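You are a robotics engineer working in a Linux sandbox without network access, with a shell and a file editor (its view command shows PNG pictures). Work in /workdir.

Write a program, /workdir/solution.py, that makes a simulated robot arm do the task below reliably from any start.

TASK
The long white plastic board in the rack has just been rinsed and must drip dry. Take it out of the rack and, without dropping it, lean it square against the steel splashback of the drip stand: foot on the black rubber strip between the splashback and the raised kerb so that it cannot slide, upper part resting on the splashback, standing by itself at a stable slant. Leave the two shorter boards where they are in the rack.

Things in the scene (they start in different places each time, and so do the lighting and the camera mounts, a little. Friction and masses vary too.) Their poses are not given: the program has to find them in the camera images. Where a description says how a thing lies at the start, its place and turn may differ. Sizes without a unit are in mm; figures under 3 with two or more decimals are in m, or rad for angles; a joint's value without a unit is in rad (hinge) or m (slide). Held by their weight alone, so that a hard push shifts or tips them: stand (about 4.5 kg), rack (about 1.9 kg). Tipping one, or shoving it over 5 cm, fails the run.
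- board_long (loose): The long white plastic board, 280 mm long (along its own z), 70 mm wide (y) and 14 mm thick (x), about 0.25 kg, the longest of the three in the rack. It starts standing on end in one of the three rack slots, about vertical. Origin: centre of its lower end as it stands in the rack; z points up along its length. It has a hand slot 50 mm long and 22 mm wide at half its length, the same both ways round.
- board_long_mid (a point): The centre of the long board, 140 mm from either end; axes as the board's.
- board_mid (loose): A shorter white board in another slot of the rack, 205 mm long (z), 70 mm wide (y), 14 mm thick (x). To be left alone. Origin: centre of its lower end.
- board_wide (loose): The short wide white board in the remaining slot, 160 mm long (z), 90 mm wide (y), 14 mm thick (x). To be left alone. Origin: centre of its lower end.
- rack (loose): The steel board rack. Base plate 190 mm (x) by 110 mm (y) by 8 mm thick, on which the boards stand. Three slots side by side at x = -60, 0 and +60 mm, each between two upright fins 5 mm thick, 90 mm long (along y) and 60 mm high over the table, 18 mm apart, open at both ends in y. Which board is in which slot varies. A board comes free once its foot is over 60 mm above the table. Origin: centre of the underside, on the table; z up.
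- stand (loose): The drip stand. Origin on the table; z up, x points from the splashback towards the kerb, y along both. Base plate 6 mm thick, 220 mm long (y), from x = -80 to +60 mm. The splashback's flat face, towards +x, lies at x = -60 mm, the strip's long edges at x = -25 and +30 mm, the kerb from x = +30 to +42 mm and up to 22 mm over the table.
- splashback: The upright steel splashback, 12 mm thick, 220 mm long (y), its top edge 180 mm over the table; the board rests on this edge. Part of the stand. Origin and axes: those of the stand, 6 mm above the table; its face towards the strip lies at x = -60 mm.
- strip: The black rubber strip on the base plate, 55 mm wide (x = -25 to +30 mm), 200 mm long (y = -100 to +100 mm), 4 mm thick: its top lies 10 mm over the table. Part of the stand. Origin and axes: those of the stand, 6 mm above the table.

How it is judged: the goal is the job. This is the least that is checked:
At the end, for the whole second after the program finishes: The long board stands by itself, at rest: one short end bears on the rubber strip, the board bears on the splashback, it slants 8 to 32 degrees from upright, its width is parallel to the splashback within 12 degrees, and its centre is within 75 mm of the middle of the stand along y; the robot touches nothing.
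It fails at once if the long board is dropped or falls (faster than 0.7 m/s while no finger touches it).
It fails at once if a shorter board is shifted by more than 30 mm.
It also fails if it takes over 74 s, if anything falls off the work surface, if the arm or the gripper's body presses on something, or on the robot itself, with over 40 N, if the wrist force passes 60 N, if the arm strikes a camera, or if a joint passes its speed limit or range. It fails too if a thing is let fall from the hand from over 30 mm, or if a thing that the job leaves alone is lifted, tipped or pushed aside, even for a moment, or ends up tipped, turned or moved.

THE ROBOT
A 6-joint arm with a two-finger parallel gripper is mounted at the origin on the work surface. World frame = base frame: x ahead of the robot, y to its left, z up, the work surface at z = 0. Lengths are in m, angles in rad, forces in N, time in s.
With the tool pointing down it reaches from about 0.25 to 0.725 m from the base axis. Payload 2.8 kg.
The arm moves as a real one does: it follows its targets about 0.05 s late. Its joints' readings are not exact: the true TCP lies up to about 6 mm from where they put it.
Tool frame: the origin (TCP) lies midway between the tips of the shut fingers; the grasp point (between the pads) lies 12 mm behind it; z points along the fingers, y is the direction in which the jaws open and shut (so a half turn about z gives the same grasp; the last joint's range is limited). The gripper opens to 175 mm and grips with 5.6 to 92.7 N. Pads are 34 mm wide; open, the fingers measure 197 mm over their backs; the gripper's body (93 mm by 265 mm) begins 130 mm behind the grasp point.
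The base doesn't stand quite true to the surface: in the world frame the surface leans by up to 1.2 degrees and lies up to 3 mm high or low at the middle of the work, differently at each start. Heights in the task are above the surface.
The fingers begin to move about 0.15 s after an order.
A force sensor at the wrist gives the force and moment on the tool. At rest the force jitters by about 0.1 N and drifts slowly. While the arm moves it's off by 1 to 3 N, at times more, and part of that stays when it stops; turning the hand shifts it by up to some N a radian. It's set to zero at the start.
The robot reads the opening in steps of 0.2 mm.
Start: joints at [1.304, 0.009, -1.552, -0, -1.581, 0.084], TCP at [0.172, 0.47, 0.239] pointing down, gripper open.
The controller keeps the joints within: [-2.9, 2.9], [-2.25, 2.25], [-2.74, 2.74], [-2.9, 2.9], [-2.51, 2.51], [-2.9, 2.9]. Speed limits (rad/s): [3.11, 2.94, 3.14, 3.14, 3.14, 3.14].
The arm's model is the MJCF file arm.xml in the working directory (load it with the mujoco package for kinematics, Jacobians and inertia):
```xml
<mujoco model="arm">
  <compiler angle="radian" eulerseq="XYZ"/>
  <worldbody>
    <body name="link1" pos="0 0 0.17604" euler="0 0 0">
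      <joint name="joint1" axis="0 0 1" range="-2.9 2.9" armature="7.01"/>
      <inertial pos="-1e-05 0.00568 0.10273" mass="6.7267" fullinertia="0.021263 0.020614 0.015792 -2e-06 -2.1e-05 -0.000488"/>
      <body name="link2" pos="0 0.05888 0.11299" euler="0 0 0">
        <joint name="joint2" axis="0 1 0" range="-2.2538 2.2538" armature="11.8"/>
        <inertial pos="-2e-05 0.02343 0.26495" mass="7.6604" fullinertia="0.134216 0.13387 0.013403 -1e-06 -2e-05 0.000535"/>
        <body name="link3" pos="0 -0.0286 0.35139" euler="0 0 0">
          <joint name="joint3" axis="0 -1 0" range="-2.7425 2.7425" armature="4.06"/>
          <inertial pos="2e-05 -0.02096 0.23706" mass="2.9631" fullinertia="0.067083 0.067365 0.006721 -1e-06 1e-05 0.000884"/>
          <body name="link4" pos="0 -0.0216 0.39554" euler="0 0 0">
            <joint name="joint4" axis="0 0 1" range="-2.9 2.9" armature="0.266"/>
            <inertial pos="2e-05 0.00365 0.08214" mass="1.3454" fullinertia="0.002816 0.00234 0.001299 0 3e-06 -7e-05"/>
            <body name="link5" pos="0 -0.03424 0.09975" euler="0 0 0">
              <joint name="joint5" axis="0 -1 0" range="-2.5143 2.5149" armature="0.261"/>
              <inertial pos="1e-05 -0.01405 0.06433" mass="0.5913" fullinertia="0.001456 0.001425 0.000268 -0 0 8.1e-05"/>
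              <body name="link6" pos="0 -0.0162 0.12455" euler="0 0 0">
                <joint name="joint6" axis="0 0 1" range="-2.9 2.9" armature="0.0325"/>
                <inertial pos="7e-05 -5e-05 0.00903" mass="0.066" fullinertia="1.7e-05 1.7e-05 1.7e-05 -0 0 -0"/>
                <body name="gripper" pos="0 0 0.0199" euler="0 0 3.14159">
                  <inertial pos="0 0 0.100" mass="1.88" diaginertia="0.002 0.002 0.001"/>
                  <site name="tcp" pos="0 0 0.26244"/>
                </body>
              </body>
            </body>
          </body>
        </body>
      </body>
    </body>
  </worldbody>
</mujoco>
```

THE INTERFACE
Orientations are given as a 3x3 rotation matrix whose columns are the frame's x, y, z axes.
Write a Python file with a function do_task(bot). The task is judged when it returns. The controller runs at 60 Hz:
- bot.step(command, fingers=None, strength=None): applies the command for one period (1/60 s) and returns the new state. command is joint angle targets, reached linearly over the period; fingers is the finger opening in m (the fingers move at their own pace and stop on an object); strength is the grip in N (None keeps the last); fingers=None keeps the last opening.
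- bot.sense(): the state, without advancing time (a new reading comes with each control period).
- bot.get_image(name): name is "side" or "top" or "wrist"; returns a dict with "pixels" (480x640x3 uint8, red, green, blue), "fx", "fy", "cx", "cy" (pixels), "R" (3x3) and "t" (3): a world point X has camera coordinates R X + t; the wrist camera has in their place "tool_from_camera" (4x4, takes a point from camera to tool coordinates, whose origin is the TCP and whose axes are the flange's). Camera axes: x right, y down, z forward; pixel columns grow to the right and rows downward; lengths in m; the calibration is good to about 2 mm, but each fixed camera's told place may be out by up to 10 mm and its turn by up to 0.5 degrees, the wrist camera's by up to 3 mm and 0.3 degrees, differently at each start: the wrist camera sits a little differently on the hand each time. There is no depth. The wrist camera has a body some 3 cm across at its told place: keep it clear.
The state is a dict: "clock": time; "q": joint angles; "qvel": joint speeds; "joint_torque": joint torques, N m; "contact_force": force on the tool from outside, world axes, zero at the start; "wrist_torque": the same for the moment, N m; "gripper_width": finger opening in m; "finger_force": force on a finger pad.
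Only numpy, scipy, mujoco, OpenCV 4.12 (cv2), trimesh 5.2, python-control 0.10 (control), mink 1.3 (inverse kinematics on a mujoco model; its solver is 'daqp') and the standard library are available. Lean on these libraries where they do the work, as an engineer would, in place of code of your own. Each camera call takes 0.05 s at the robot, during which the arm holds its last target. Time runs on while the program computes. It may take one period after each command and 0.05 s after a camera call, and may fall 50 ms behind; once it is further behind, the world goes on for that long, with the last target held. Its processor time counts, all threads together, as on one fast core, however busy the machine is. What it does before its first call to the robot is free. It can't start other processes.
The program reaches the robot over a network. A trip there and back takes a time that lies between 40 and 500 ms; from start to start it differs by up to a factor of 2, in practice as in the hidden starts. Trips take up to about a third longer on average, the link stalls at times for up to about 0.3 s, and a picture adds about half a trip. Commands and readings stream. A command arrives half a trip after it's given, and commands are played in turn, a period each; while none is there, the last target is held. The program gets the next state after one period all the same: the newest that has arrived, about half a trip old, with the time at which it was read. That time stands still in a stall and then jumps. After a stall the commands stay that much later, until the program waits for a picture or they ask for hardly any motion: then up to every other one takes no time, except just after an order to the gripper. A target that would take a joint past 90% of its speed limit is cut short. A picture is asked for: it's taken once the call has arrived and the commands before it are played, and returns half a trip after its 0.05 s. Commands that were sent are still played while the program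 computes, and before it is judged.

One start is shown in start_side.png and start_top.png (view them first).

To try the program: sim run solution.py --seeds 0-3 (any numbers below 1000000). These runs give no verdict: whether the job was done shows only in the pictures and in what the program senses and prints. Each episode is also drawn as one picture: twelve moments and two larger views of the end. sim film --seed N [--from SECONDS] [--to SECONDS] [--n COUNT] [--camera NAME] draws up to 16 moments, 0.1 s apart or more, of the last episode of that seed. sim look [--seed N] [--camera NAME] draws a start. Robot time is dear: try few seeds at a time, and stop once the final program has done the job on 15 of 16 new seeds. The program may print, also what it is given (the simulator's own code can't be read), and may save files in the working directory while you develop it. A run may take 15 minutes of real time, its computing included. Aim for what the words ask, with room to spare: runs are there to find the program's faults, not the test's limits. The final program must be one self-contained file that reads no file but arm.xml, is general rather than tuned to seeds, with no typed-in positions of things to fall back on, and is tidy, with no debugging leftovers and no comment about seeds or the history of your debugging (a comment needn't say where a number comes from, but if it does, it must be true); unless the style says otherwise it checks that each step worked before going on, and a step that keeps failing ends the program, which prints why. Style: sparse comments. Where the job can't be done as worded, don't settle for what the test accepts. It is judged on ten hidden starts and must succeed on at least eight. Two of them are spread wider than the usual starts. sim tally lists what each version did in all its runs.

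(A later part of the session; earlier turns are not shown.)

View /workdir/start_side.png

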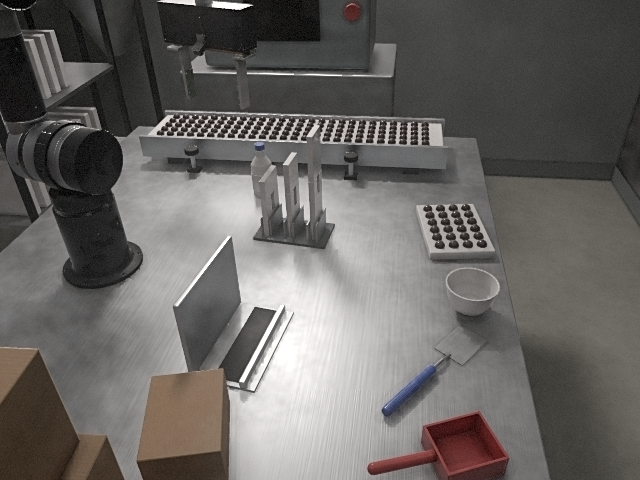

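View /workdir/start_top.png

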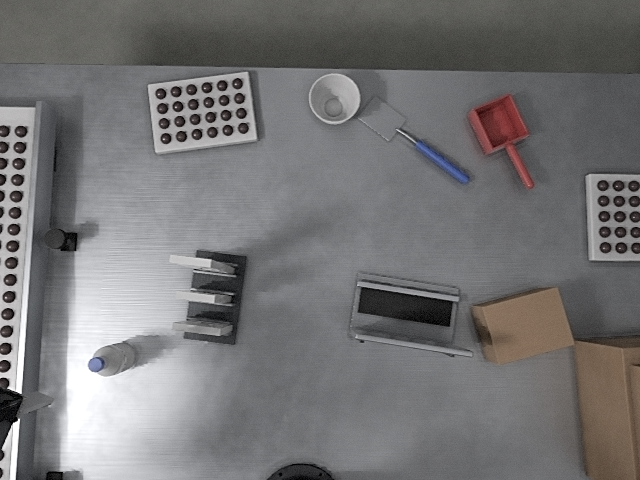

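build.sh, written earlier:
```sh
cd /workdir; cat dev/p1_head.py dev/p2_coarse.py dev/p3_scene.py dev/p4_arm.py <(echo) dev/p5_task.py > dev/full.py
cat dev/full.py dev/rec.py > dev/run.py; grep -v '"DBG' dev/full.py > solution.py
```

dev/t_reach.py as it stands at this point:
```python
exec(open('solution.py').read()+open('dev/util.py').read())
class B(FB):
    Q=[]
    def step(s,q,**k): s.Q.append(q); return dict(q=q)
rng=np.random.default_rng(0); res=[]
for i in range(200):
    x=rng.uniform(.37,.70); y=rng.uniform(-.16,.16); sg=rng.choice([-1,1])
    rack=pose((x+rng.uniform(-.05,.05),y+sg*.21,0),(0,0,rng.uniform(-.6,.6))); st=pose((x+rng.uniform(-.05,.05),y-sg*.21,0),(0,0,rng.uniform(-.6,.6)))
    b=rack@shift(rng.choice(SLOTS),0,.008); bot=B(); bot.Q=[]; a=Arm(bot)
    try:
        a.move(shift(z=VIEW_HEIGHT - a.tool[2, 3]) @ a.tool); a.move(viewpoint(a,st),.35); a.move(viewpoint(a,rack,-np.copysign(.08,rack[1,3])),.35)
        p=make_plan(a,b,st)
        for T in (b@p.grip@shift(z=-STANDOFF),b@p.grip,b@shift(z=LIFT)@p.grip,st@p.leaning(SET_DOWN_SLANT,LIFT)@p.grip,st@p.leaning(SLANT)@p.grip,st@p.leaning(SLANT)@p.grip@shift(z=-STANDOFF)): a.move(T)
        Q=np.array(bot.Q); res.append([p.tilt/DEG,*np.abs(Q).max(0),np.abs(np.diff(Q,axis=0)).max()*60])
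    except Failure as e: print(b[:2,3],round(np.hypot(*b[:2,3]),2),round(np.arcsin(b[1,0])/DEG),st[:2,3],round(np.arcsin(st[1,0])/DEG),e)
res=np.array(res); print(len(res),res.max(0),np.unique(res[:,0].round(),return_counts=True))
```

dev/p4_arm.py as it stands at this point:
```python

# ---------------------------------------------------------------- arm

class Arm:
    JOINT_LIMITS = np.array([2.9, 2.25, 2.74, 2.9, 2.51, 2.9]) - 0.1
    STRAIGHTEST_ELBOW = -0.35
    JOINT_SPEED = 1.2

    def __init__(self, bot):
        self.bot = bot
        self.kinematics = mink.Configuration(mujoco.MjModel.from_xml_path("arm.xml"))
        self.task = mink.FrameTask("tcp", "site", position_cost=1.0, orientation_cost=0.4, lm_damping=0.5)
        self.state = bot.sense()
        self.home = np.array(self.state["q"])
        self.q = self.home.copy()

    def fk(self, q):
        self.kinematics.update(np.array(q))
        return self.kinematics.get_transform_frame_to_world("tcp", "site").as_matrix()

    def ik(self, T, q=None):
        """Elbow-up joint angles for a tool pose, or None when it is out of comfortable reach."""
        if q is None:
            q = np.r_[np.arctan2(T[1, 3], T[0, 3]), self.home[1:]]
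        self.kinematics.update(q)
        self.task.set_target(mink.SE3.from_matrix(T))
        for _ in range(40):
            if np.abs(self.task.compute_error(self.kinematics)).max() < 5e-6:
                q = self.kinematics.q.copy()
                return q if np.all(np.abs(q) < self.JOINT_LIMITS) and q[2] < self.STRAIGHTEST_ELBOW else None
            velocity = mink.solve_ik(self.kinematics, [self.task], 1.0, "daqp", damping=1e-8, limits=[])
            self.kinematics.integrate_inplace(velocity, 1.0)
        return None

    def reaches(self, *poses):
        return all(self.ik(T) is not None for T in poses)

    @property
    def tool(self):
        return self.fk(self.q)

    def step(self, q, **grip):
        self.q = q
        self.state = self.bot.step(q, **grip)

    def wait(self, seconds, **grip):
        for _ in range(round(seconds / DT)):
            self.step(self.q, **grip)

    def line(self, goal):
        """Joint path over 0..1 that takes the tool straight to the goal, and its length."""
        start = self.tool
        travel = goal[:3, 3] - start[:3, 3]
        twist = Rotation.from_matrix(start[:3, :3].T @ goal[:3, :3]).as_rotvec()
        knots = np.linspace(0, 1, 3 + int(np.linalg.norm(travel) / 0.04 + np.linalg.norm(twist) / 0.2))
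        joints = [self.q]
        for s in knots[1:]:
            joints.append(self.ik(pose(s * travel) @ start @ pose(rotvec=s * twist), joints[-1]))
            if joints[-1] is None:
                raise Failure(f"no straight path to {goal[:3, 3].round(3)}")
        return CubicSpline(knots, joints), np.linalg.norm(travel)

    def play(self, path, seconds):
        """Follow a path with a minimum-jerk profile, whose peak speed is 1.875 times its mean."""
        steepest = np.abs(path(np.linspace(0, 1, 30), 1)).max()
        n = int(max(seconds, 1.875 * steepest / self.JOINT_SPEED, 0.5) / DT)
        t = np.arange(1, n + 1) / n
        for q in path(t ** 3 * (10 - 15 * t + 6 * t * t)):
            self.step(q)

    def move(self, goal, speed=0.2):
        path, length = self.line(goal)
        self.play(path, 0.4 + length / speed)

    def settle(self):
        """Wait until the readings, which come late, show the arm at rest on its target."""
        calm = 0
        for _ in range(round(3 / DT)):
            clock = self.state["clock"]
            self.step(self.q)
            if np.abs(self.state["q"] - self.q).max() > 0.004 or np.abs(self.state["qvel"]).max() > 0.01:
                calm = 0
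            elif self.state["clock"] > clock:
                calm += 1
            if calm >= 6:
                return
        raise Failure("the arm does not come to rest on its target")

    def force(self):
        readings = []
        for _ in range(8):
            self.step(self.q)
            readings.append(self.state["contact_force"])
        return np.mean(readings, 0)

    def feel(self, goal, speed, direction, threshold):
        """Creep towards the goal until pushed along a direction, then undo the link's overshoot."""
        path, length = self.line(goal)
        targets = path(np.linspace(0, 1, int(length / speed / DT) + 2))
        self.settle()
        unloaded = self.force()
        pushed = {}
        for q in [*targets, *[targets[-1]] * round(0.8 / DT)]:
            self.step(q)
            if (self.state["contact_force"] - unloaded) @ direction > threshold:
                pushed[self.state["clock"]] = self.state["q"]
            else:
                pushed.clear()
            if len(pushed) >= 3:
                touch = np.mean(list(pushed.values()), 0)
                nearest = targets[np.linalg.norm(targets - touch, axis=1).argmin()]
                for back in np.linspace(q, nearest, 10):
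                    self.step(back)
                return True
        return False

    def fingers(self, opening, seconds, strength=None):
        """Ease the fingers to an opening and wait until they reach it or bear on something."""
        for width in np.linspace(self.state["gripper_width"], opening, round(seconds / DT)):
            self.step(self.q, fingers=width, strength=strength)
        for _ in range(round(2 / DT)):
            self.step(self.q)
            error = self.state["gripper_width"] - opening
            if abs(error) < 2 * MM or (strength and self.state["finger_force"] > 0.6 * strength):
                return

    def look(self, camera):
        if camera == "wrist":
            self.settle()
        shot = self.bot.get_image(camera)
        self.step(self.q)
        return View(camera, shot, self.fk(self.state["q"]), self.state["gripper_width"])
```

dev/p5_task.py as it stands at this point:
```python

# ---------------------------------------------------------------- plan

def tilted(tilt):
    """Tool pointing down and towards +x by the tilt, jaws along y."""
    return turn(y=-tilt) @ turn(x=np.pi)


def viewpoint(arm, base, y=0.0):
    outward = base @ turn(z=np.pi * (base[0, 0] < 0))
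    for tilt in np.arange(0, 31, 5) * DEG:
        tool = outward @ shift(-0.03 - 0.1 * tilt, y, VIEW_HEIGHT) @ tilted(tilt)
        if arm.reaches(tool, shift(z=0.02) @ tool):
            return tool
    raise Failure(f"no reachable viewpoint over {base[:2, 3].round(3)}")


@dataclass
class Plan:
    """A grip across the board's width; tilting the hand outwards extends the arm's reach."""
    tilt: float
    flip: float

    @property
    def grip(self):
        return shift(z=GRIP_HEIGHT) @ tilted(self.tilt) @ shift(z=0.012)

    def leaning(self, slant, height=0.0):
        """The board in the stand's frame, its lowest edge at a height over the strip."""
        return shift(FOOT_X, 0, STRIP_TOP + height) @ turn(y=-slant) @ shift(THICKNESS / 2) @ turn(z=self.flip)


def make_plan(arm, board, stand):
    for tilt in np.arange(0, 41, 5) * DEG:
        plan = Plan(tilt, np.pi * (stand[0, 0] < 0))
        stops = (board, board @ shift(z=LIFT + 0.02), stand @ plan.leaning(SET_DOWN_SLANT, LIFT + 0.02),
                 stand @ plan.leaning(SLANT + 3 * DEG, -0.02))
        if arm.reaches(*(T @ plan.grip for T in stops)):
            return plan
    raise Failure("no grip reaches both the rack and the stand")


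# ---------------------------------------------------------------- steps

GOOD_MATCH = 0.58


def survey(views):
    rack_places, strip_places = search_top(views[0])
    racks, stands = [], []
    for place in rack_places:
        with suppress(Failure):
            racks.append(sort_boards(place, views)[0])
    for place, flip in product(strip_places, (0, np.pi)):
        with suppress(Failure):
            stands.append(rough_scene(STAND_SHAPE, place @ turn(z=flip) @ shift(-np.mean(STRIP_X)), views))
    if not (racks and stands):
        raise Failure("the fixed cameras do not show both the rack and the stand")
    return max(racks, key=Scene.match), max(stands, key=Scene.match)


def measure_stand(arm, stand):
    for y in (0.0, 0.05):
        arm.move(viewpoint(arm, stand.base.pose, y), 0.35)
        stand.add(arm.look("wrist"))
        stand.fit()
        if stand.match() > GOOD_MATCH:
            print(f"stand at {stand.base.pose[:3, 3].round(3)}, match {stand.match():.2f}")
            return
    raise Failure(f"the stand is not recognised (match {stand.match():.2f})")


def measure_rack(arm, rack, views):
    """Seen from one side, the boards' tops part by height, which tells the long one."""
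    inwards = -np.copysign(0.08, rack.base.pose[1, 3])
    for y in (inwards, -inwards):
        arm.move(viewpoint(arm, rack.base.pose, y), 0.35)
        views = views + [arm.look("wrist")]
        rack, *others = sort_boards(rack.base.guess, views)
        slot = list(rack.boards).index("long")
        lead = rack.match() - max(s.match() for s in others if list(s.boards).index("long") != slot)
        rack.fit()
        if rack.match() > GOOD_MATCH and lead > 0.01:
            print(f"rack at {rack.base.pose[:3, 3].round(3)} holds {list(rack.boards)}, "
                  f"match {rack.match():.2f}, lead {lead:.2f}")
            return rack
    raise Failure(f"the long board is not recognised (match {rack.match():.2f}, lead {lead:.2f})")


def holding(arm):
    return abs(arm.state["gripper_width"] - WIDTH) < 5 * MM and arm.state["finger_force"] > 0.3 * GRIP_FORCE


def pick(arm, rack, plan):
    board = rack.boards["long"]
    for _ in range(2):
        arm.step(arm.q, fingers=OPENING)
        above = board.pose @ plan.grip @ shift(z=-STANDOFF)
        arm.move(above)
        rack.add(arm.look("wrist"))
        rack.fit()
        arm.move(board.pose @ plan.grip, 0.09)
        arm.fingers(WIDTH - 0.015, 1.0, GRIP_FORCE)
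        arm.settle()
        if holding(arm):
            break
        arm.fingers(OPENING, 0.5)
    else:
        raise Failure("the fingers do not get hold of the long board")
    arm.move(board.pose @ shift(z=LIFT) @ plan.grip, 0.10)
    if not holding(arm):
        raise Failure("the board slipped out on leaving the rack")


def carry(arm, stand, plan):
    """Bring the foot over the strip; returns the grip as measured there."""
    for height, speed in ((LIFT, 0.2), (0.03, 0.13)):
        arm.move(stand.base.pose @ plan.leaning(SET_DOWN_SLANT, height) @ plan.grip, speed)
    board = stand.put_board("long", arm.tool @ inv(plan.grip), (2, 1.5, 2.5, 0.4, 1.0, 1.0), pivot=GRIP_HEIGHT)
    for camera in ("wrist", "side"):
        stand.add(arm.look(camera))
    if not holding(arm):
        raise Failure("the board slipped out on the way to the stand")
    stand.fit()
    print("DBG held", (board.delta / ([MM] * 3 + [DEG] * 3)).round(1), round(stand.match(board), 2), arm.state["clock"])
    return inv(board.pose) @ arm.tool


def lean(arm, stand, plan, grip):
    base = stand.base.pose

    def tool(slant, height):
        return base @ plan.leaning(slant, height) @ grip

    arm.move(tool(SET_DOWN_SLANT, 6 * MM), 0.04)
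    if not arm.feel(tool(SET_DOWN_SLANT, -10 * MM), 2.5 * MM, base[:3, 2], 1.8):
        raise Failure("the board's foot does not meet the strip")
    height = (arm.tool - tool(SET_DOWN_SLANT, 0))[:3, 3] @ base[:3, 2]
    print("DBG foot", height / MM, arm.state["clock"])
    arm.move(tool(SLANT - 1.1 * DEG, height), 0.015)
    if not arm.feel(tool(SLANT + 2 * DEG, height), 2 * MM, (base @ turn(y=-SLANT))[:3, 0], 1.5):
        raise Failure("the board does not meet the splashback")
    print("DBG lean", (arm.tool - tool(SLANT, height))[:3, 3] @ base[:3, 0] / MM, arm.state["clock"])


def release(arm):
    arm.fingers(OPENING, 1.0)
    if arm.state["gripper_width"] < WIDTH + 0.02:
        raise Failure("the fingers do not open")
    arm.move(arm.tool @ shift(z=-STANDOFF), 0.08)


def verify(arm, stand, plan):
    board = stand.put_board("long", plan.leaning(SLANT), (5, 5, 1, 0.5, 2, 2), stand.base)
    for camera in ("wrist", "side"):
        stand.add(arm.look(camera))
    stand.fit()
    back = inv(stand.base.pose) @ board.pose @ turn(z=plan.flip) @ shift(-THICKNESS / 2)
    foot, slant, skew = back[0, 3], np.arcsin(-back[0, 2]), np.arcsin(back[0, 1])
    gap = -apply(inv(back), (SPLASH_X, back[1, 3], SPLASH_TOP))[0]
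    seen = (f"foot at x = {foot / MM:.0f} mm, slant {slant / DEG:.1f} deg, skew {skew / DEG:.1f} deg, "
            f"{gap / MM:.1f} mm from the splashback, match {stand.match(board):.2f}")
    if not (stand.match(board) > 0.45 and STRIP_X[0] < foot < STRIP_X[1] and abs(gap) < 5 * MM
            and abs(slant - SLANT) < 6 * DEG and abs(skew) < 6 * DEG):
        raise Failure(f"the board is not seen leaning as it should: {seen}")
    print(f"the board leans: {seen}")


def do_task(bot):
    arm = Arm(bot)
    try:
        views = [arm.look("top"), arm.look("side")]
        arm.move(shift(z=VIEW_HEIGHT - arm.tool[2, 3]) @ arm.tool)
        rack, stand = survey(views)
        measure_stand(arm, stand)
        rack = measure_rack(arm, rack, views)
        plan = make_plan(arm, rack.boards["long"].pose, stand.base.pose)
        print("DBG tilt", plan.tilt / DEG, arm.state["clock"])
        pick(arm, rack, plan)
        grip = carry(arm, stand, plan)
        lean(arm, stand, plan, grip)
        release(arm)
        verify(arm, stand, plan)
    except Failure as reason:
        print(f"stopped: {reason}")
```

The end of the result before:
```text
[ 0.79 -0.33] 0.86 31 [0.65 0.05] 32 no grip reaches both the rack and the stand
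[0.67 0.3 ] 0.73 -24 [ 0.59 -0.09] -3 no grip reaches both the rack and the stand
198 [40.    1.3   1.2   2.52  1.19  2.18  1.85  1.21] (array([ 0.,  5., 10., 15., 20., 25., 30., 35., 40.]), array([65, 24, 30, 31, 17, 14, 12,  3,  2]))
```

```bash
cd /workdir; sim run dev/run.py --seeds 0-1; python -c "import matplotlib; print('mpl')"
```

```text
seed 0: ran (41.49 s, 3.72 s of it while the program computed)
  peaks (forces smoothed over 0.04 s; joint_speed as a share of its limit): {'wrist_N': 14.66, 'joint_speed': 0.31}
  printed:
    stand at [0.637 0.256 0.004], match 0.77
    rack at [ 0.611 -0.217  0.001] holds ['mid', 'wide', 'long'], match 0.76, lead 0.08
    DBG tilt 20.0 10.8917
    DBG held [ 0.1  0.3 -0.7  0.1  0.2 -0.3] 0.77 26.5917
    DBG foot 1.1249684438096323 30.8167
    DBG lean -0.6847554597349943 35.6583
    the board leans: foot at x = 4 mm, slant 20.6 deg, skew 0.0 deg, 1.0 mm from the splashback, match 0.73
    data/1799215481_4835.pkl
seed 1: ran (36.49 s, 3.82 s of it while the program computed)
  peaks (forces smoothed over 0.04 s; joint_speed as a share of its limit): {'wrist_N': 6.89, 'joint_speed': 0.39}
  printed:
    stand at [ 0.46  -0.139 -0.001], match 0.78
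    rack at [0.458 0.24  0.001] holds ['wide', 'long', 'mid'], match 0.70, lead 0.05
    DBG tilt 0.0 10.6167
    DBG held [ 0.2  1.3 -0.1 -0.3  0.  -0.3] 0.78 24.1417
    DBG foot 0.6667656708417279 28.1583
    DBG lean 2.7778228126088087 30.9917
    the board leans: foot at x = 2 mm, slant 19.2 deg, skew 0.1 deg, 2.5 mm from the splashback, match 0.80
    data/1799215478_5f93.pkl
seed 0 drawn, picture: /workdir/pics/film_7_0.png
seed 1 drawn, picture: /workdir/pics/film_7_1.png
2 run
mpl
```

```bash
cd /workdir; cat > dev/plot.py <<'E'
exec(open('solution.py').read()+open('dev/util.py').read())
import matplotlib; matplotlib.use('Agg'); import matplotlib.pyplot as P
fs=sys.argv[1:]; fig,ax=P.subplots(3*len(fs),1,figsize=(20,8*len(fs)))
for i,f in enumerate(fs):
    _,log=pickle.load(open(f,'rb')); S=[l[2] for l in log if l[2]['clock']>12]; g=lambda k:np.array([s[k] for s in S]); t=g('clock')
    ax[3*i].plot(t,g('contact_force')); ax[3*i+1].plot(t,g('finger_force'),t,g('gripper_width')*1e3)
    X=np.array([ARM.fk(q)[:3,3] for q in g('q')]); ax[3*i+2].plot(t,X)
for a in ax:a.grid()
P.tight_layout();P.savefig('m.png',dpi=90)
E
python dev/plot.py data/*4835.pkl data/*5f93.pkl
```

View /workdir/m.png

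View /workdir/pics/film_7_0.png

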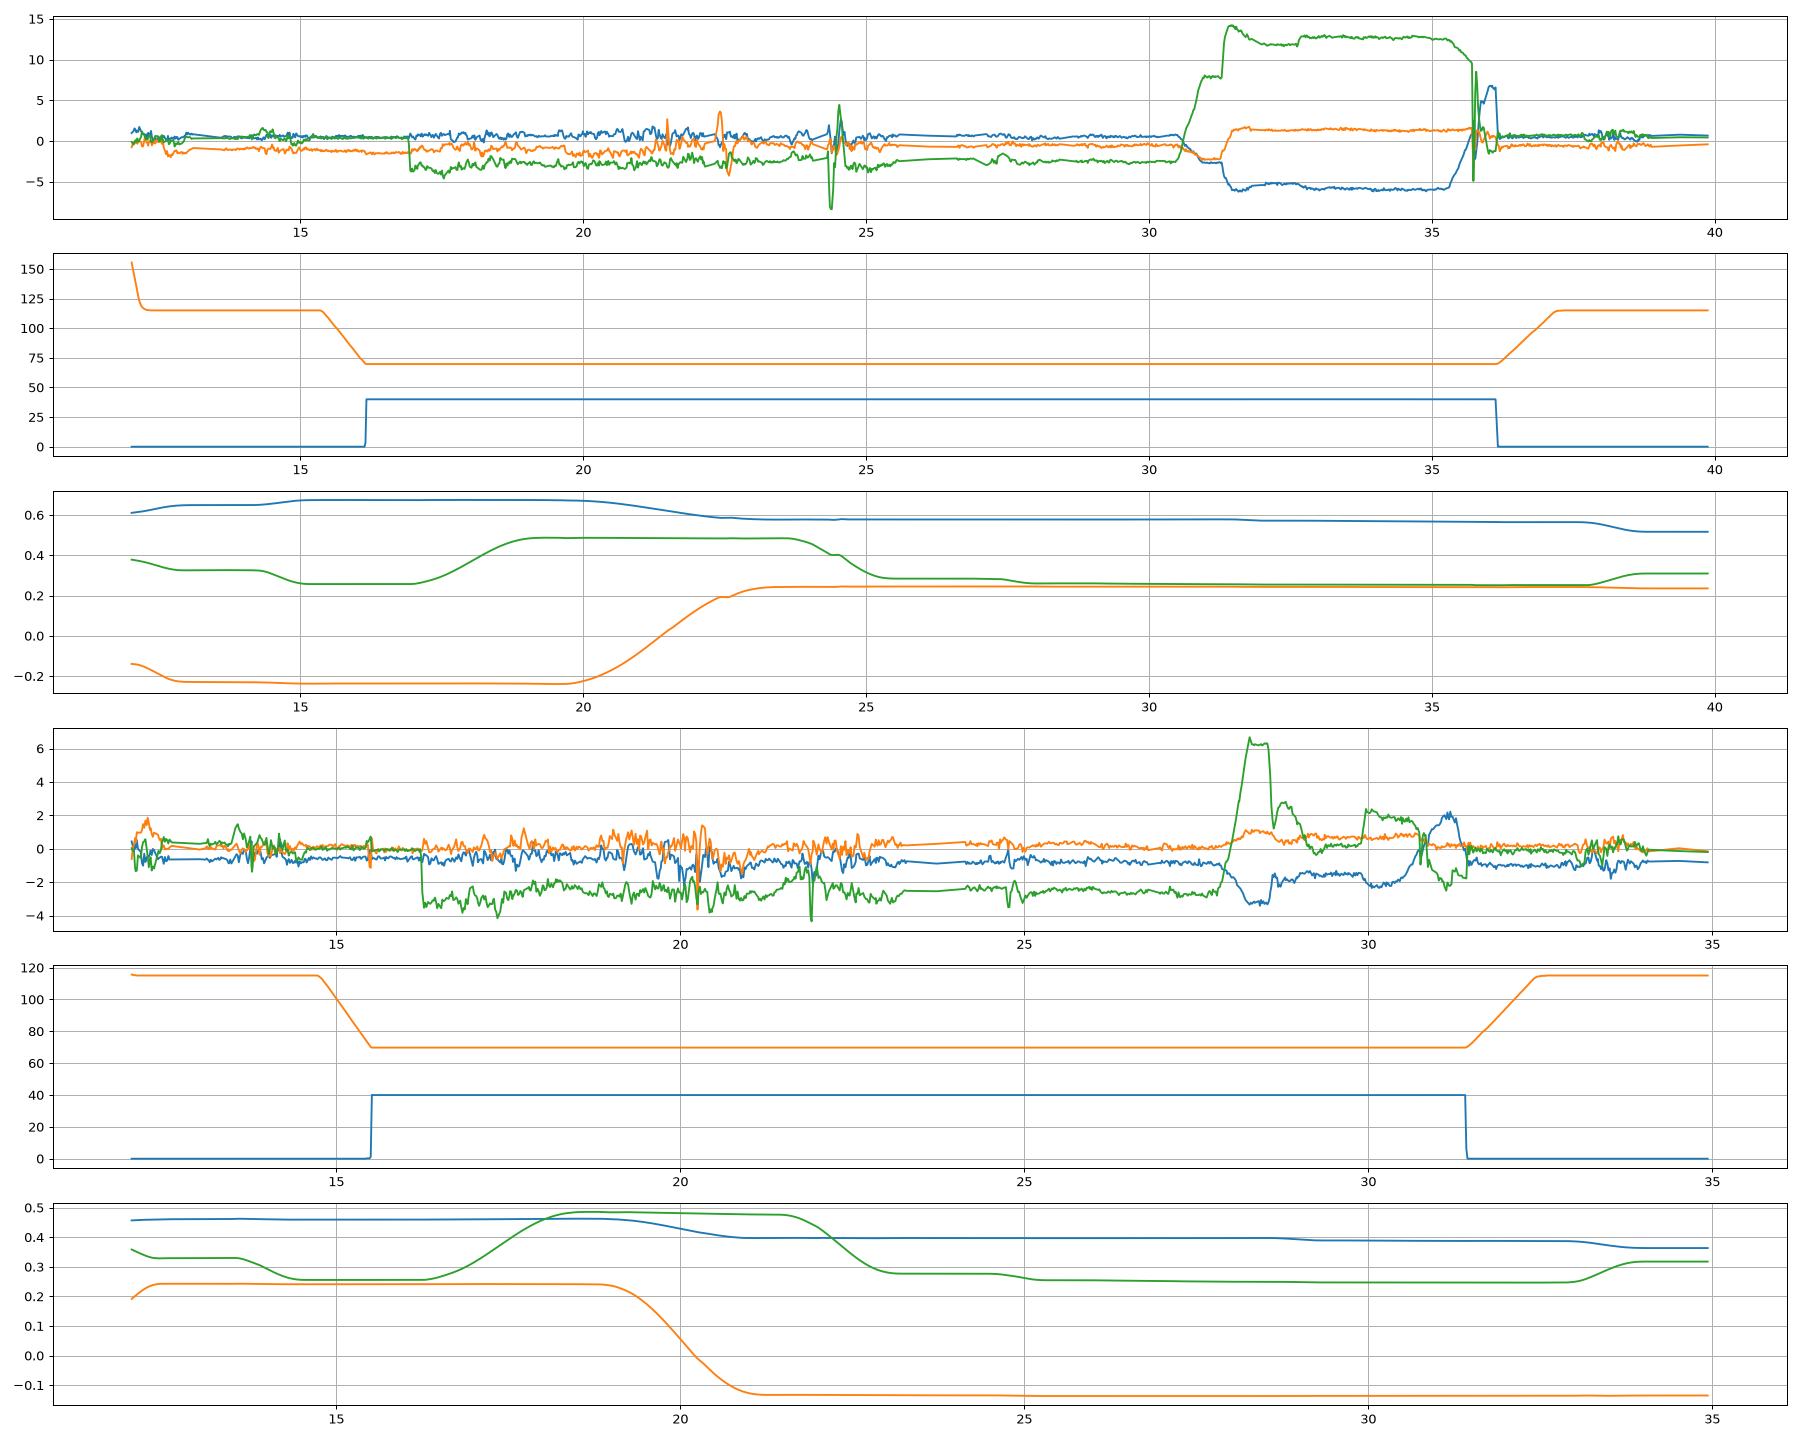

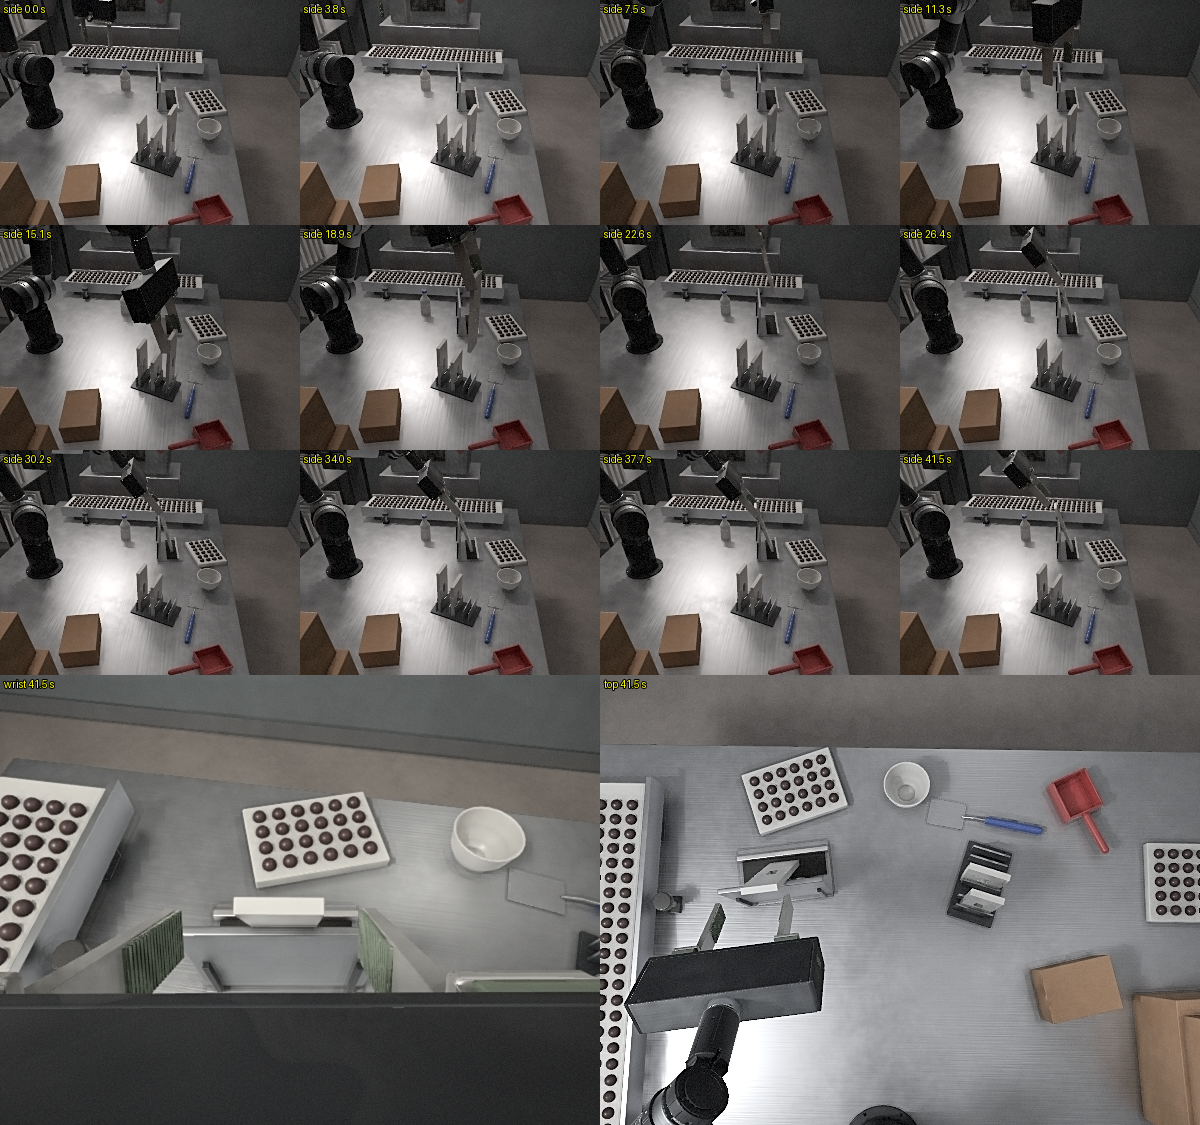

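```bash
cd /workdir; cat > dev/plot2.py <<'E'
exec(open('solution.py').read()+open('dev/util.py').read())
import matplotlib; matplotlib.use('Agg'); import matplotlib.pyplot as P
fs=sys.argv[1:]; fig,ax=P.subplots(4,len(fs),figsize=(22,15))
for i,f in enumerate(fs):
    _,log=pickle.load(open(f,'rb')); e=max(k for k,l in enumerate(log) if l[2]['finger_force']>10)
    z=ARM.fk(log[e][0])[2,3]; b=max(k for k in range(e) if ARM.fk(log[k][0])[2,3]>z+.011)
    L=log[b:e+40]; g=lambda k:np.array([l[2][k] for l in L]); t=np.arange(len(L))/60
    T=ARM.fk(L[-1][0]); yv=-T[:3,1]; R=(turn(z=np.arctan2(-yv[0],yv[1]))@turn(y=-SLANT))[:3,:3]
    X=(np.array([ARM.fk(q)[:3,3] for q in g('q')])-T[:3,3])@R/MM; C=(np.array([ARM.fk(l[0])[:3,3] for l in L])-T[:3,3])@R/MM
    ax[0,i].plot(t,(g('contact_force')-g('contact_force')[-10:].mean(0))@R); ax[1,i].plot(t,X[:,2],t,C[:,2]); ax[2,i].plot(t,X[:,0],t,C[:,0]); ax[3,i].plot(t,g('q')-np.array([l[0] for l in L]));ax[3,i].set_ylim(-.003,.003)
for a in ax.flat:a.grid()
P.tight_layout();P.savefig('m.png',dpi=85)
E
python dev/plot2.py data/*4835.pkl data/*5f93.pkl
```

View /workdir/m.png

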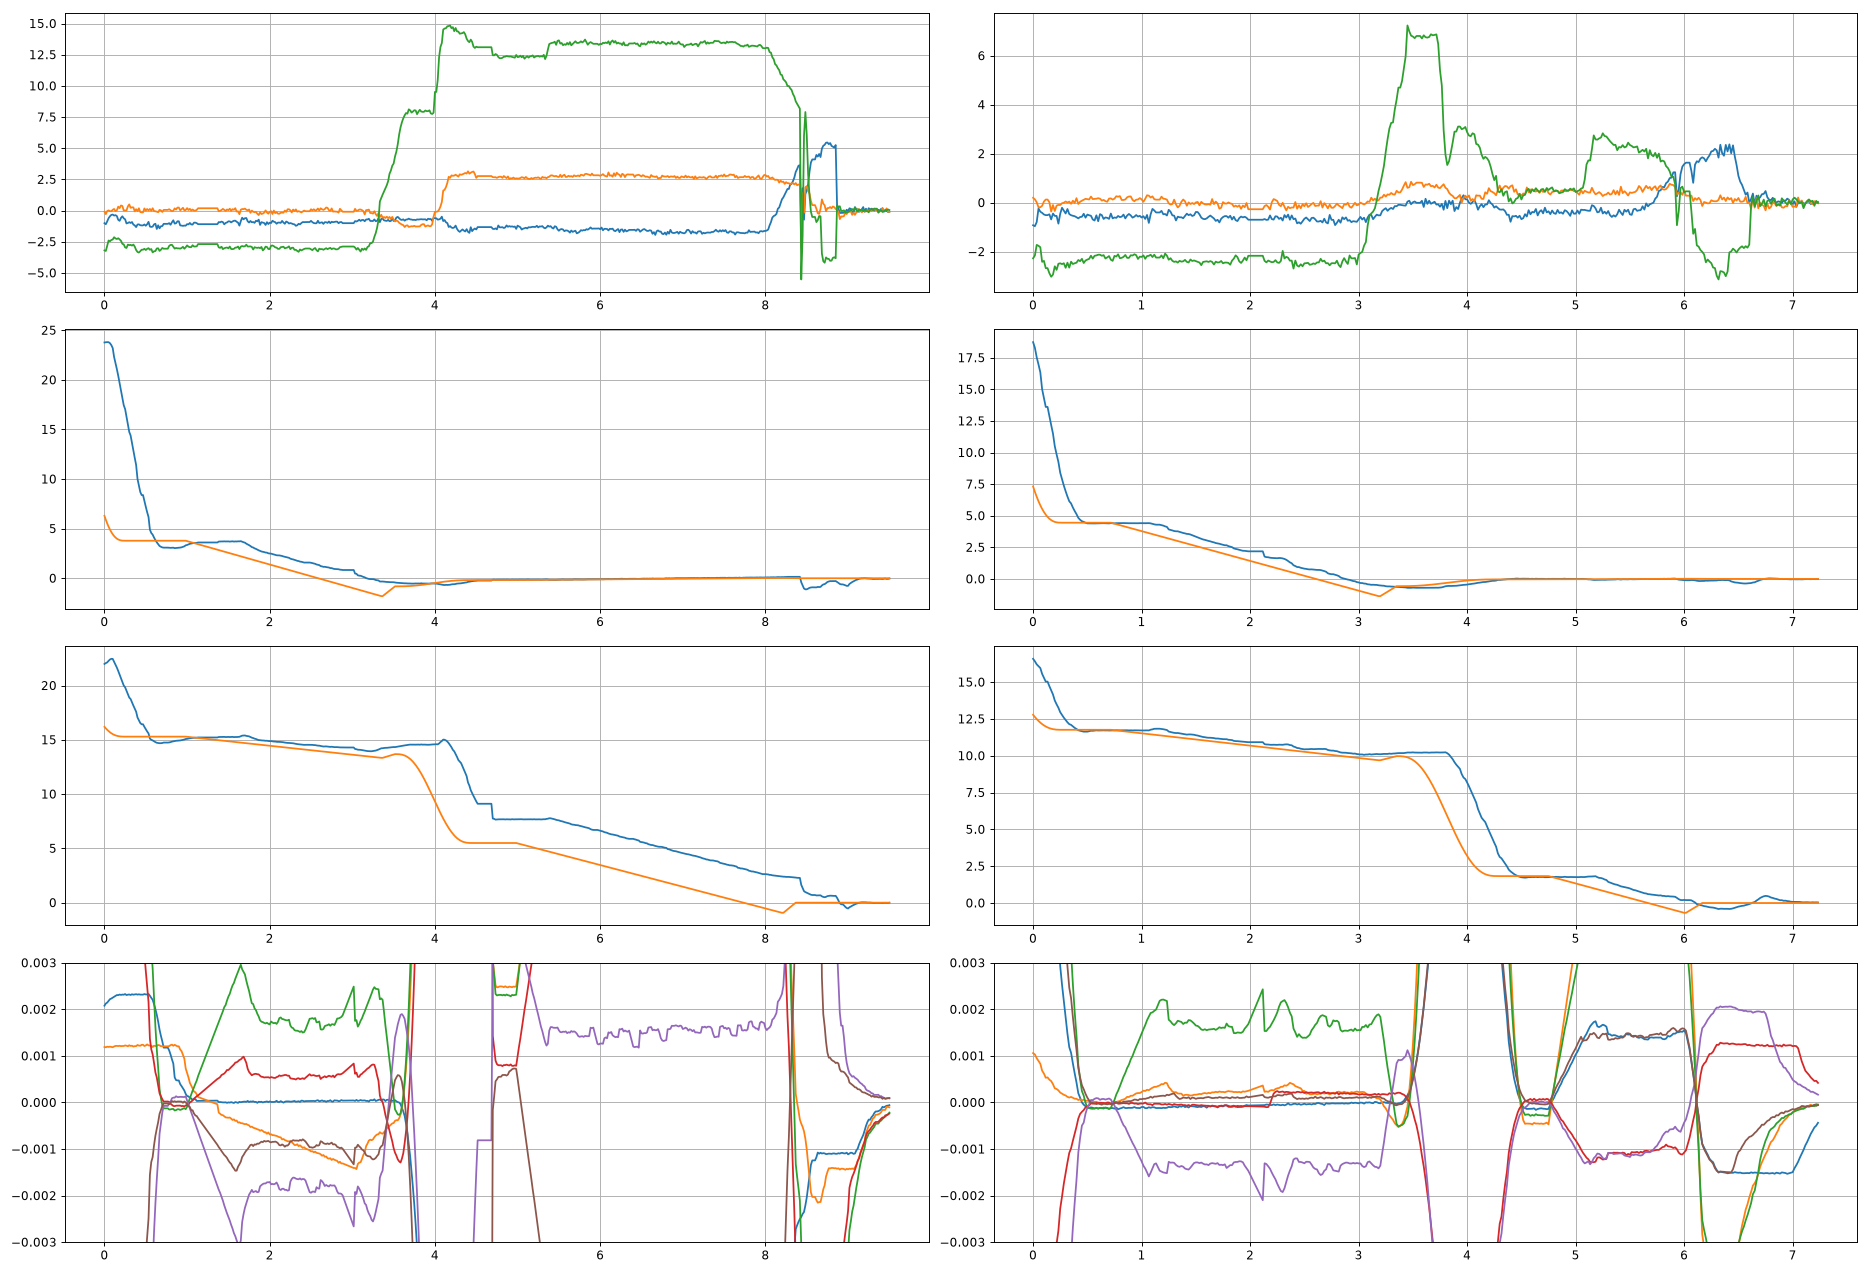

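```bash
cd /workdir; python - <<'E'
p='dev/p4_arm.py'; s=open(p).read()
a=s.index('    def feel'); b=s.index('    def fingers')
s=s[:a]+'''    def feel(self, goal, speed, direction, threshold):
        """Creep towards the goal until pushed along a direction, then ease back to a bare touch."""
        start = self.tool
        path, length = self.line(goal)
        self.settle()
        unloaded = self.force()
        pushed = {}
        for s in np.minimum(np.arange(0, length / speed + 0.8, DT) * speed / length, 1):
            self.step(path(s))
            if (self.state["contact_force"] - unloaded) @ direction > threshold:
                pushed[self.state["clock"]] = self.state["q"]
            else:
                pushed.clear()
            if len(pushed) >= 3:
                touch = (self.fk(pushed[min(pushed)]) - start)[:3, 3] @ (goal - start)[:3, 3] / length
                for q in path(np.linspace(s, np.clip((touch - self.RELIEF) / length, 0, s), 12)):
                    self.step(q)
                self.wait(0.5)
                return True
        return False

'''+s[b:]
s=s.replace("    JOINT_SPEED = 1.2\n","    JOINT_SPEED = 1.2\n    RELIEF = 0.3 * MM\n")
s=s.replace('''def wait(self, seconds, **grip):
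        for _ in range(round(seconds / DT)):
            self.step(self.q, **grip)''','''def wait(self, seconds):
        for _ in range(round(seconds / DT)):
            self.step(self.q)''')
open(p,'w').write(s)
p='dev/p5_task.py'; s=open(p).read()
s=s.replace("SET_DOWN_SLANT, 6 * MM), 0.04","SET_DOWN_SLANT, 9 * MM), 0.03").replace("-10 * MM), 2.5 * MM","-10 * MM), 2 * MM")
s=s.replace("SLANT - 1.1 * DEG","SLANT - 1.6 * DEG").replace("height), 2 * MM, (base @ turn(y=-SLANT))[:3, 0], 1.5)","height), 1.4 * MM, (base @ turn(y=-SLANT))[:3, 0], 1.2)")
open(p,'w').write(s)
E
bash dev/build.sh; sim run dev/run.py --seeds 2-5
```

```text
seed 2: ran (45.99 s, 3.05 s of it while the program computed)
  peaks (forces smoothed over 0.04 s; joint_speed as a share of its limit): {'wrist_N': 13.48, 'joint_speed': 0.26}
  printed:
    stand at [0.613 0.318 0.001], match 0.80
    rack at [ 0.579 -0.139 -0.001] holds ['wide', 'mid', 'long'], match 0.81, lead 0.06
    DBG tilt 14.999999999999998 11.0667
    DBG held [-0.3 -0.2 -1.  -0.1 -0.1 -0.3] 0.73 25.5583
    DBG foot 3.7264505802709764 31.2417
    DBG lean 1.1423608417818512 39.9417
    the board leans: foot at x = 0 mm, slant 19.6 deg, skew -1.2 deg, 0.1 mm from the splashback, match 0.78
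    data/1799216162_508b.pkl
seed 3: ran (48.68 s, 3.18 s of it while the program computed)
  peaks (forces smoothed over 0.04 s; joint_speed as a share of its limit): {'wrist_N': 12.85, 'joint_speed': 0.31}
  printed:
    stand at [ 0.631 -0.298 -0.001], match 0.75
    rack at [0.641 0.139 0.002] holds ['mid', 'long', 'wide'], match 0.70, lead 0.05
    DBG tilt 14.999999999999998 13.5583
    DBG held [0.3 0.1 2.4 0.  0.1 0.1] 0.75 27.7667
    DBG foot 1.3166506290379716 34.8333
    DBG lean 1.370446712548021 42.5917
    the board leans: foot at x = 0 mm, slant 19.4 deg, skew 0.1 deg, 0.9 mm from the splashback, match 0.80
    data/1799216165_81b0.pkl
seed 4: ran (45.02 s, 2.98 s of it while the program computed)
  peaks (forces smoothed over 0.04 s; joint_speed as a share of its limit): {'wrist_N': 12.61, 'joint_speed': 0.34}
  printed:
    stand at [ 0.606  0.312 -0.002], match 0.74
    rack at [ 0.612 -0.099  0.   ] holds ['mid', 'wide', 'long'], match 0.74, lead 0.07
    DBG tilt 20.0 9.75
    DBG held [-0.3  0.2 -0.4  0.   0.1  0.2] 0.75 23.9333
    DBG foot 0.14040586414450876 31.15
    DBG lean 1.507694871781635 39.0667
    the board leans: foot at x = 1 mm, slant 19.5 deg, skew 0.3 deg, 0.9 mm from the splashback, match 0.72
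    data/1799216162_ab81.pkl
seed 5: ran (46.98 s, 3.04 s of it while the program computed)
  peaks (forces smoothed over 0.04 s; joint_speed as a share of its limit): {'wrist_N': 8.3, 'joint_speed': 0.24}
  printed:
    stand at [ 0.624 -0.303 -0.005], match 0.78
    rack at [0.588 0.083 0.   ] holds ['long', 'mid', 'wide'], match 0.74, lead 0.06
    DBG tilt 0.0 13.7083
    DBG held [ 0.6 -0.   0.5  0.2  0.1 -0.4] 0.72 27.45
    DBG foot 1.5441028005786537 34.25
    DBG lean 1.6892739110920014 40.9583
    the board leans: foot at x = 0 mm, slant 19.0 deg, skew 0.1 deg, 1.9 mm from the splashback, match 0.77
    data/1799216164_4177.pkl
seed 2 drawn, picture: /workdir/pics/film_11_2.png
seed 3 drawn, picture: /workdir/pics/film_11_3.png
seed 4 drawn, picture: /workdir/pics/film_11_4.png
seed 5 drawn, picture: /workdir/pics/film_11_5.png
4 run
```

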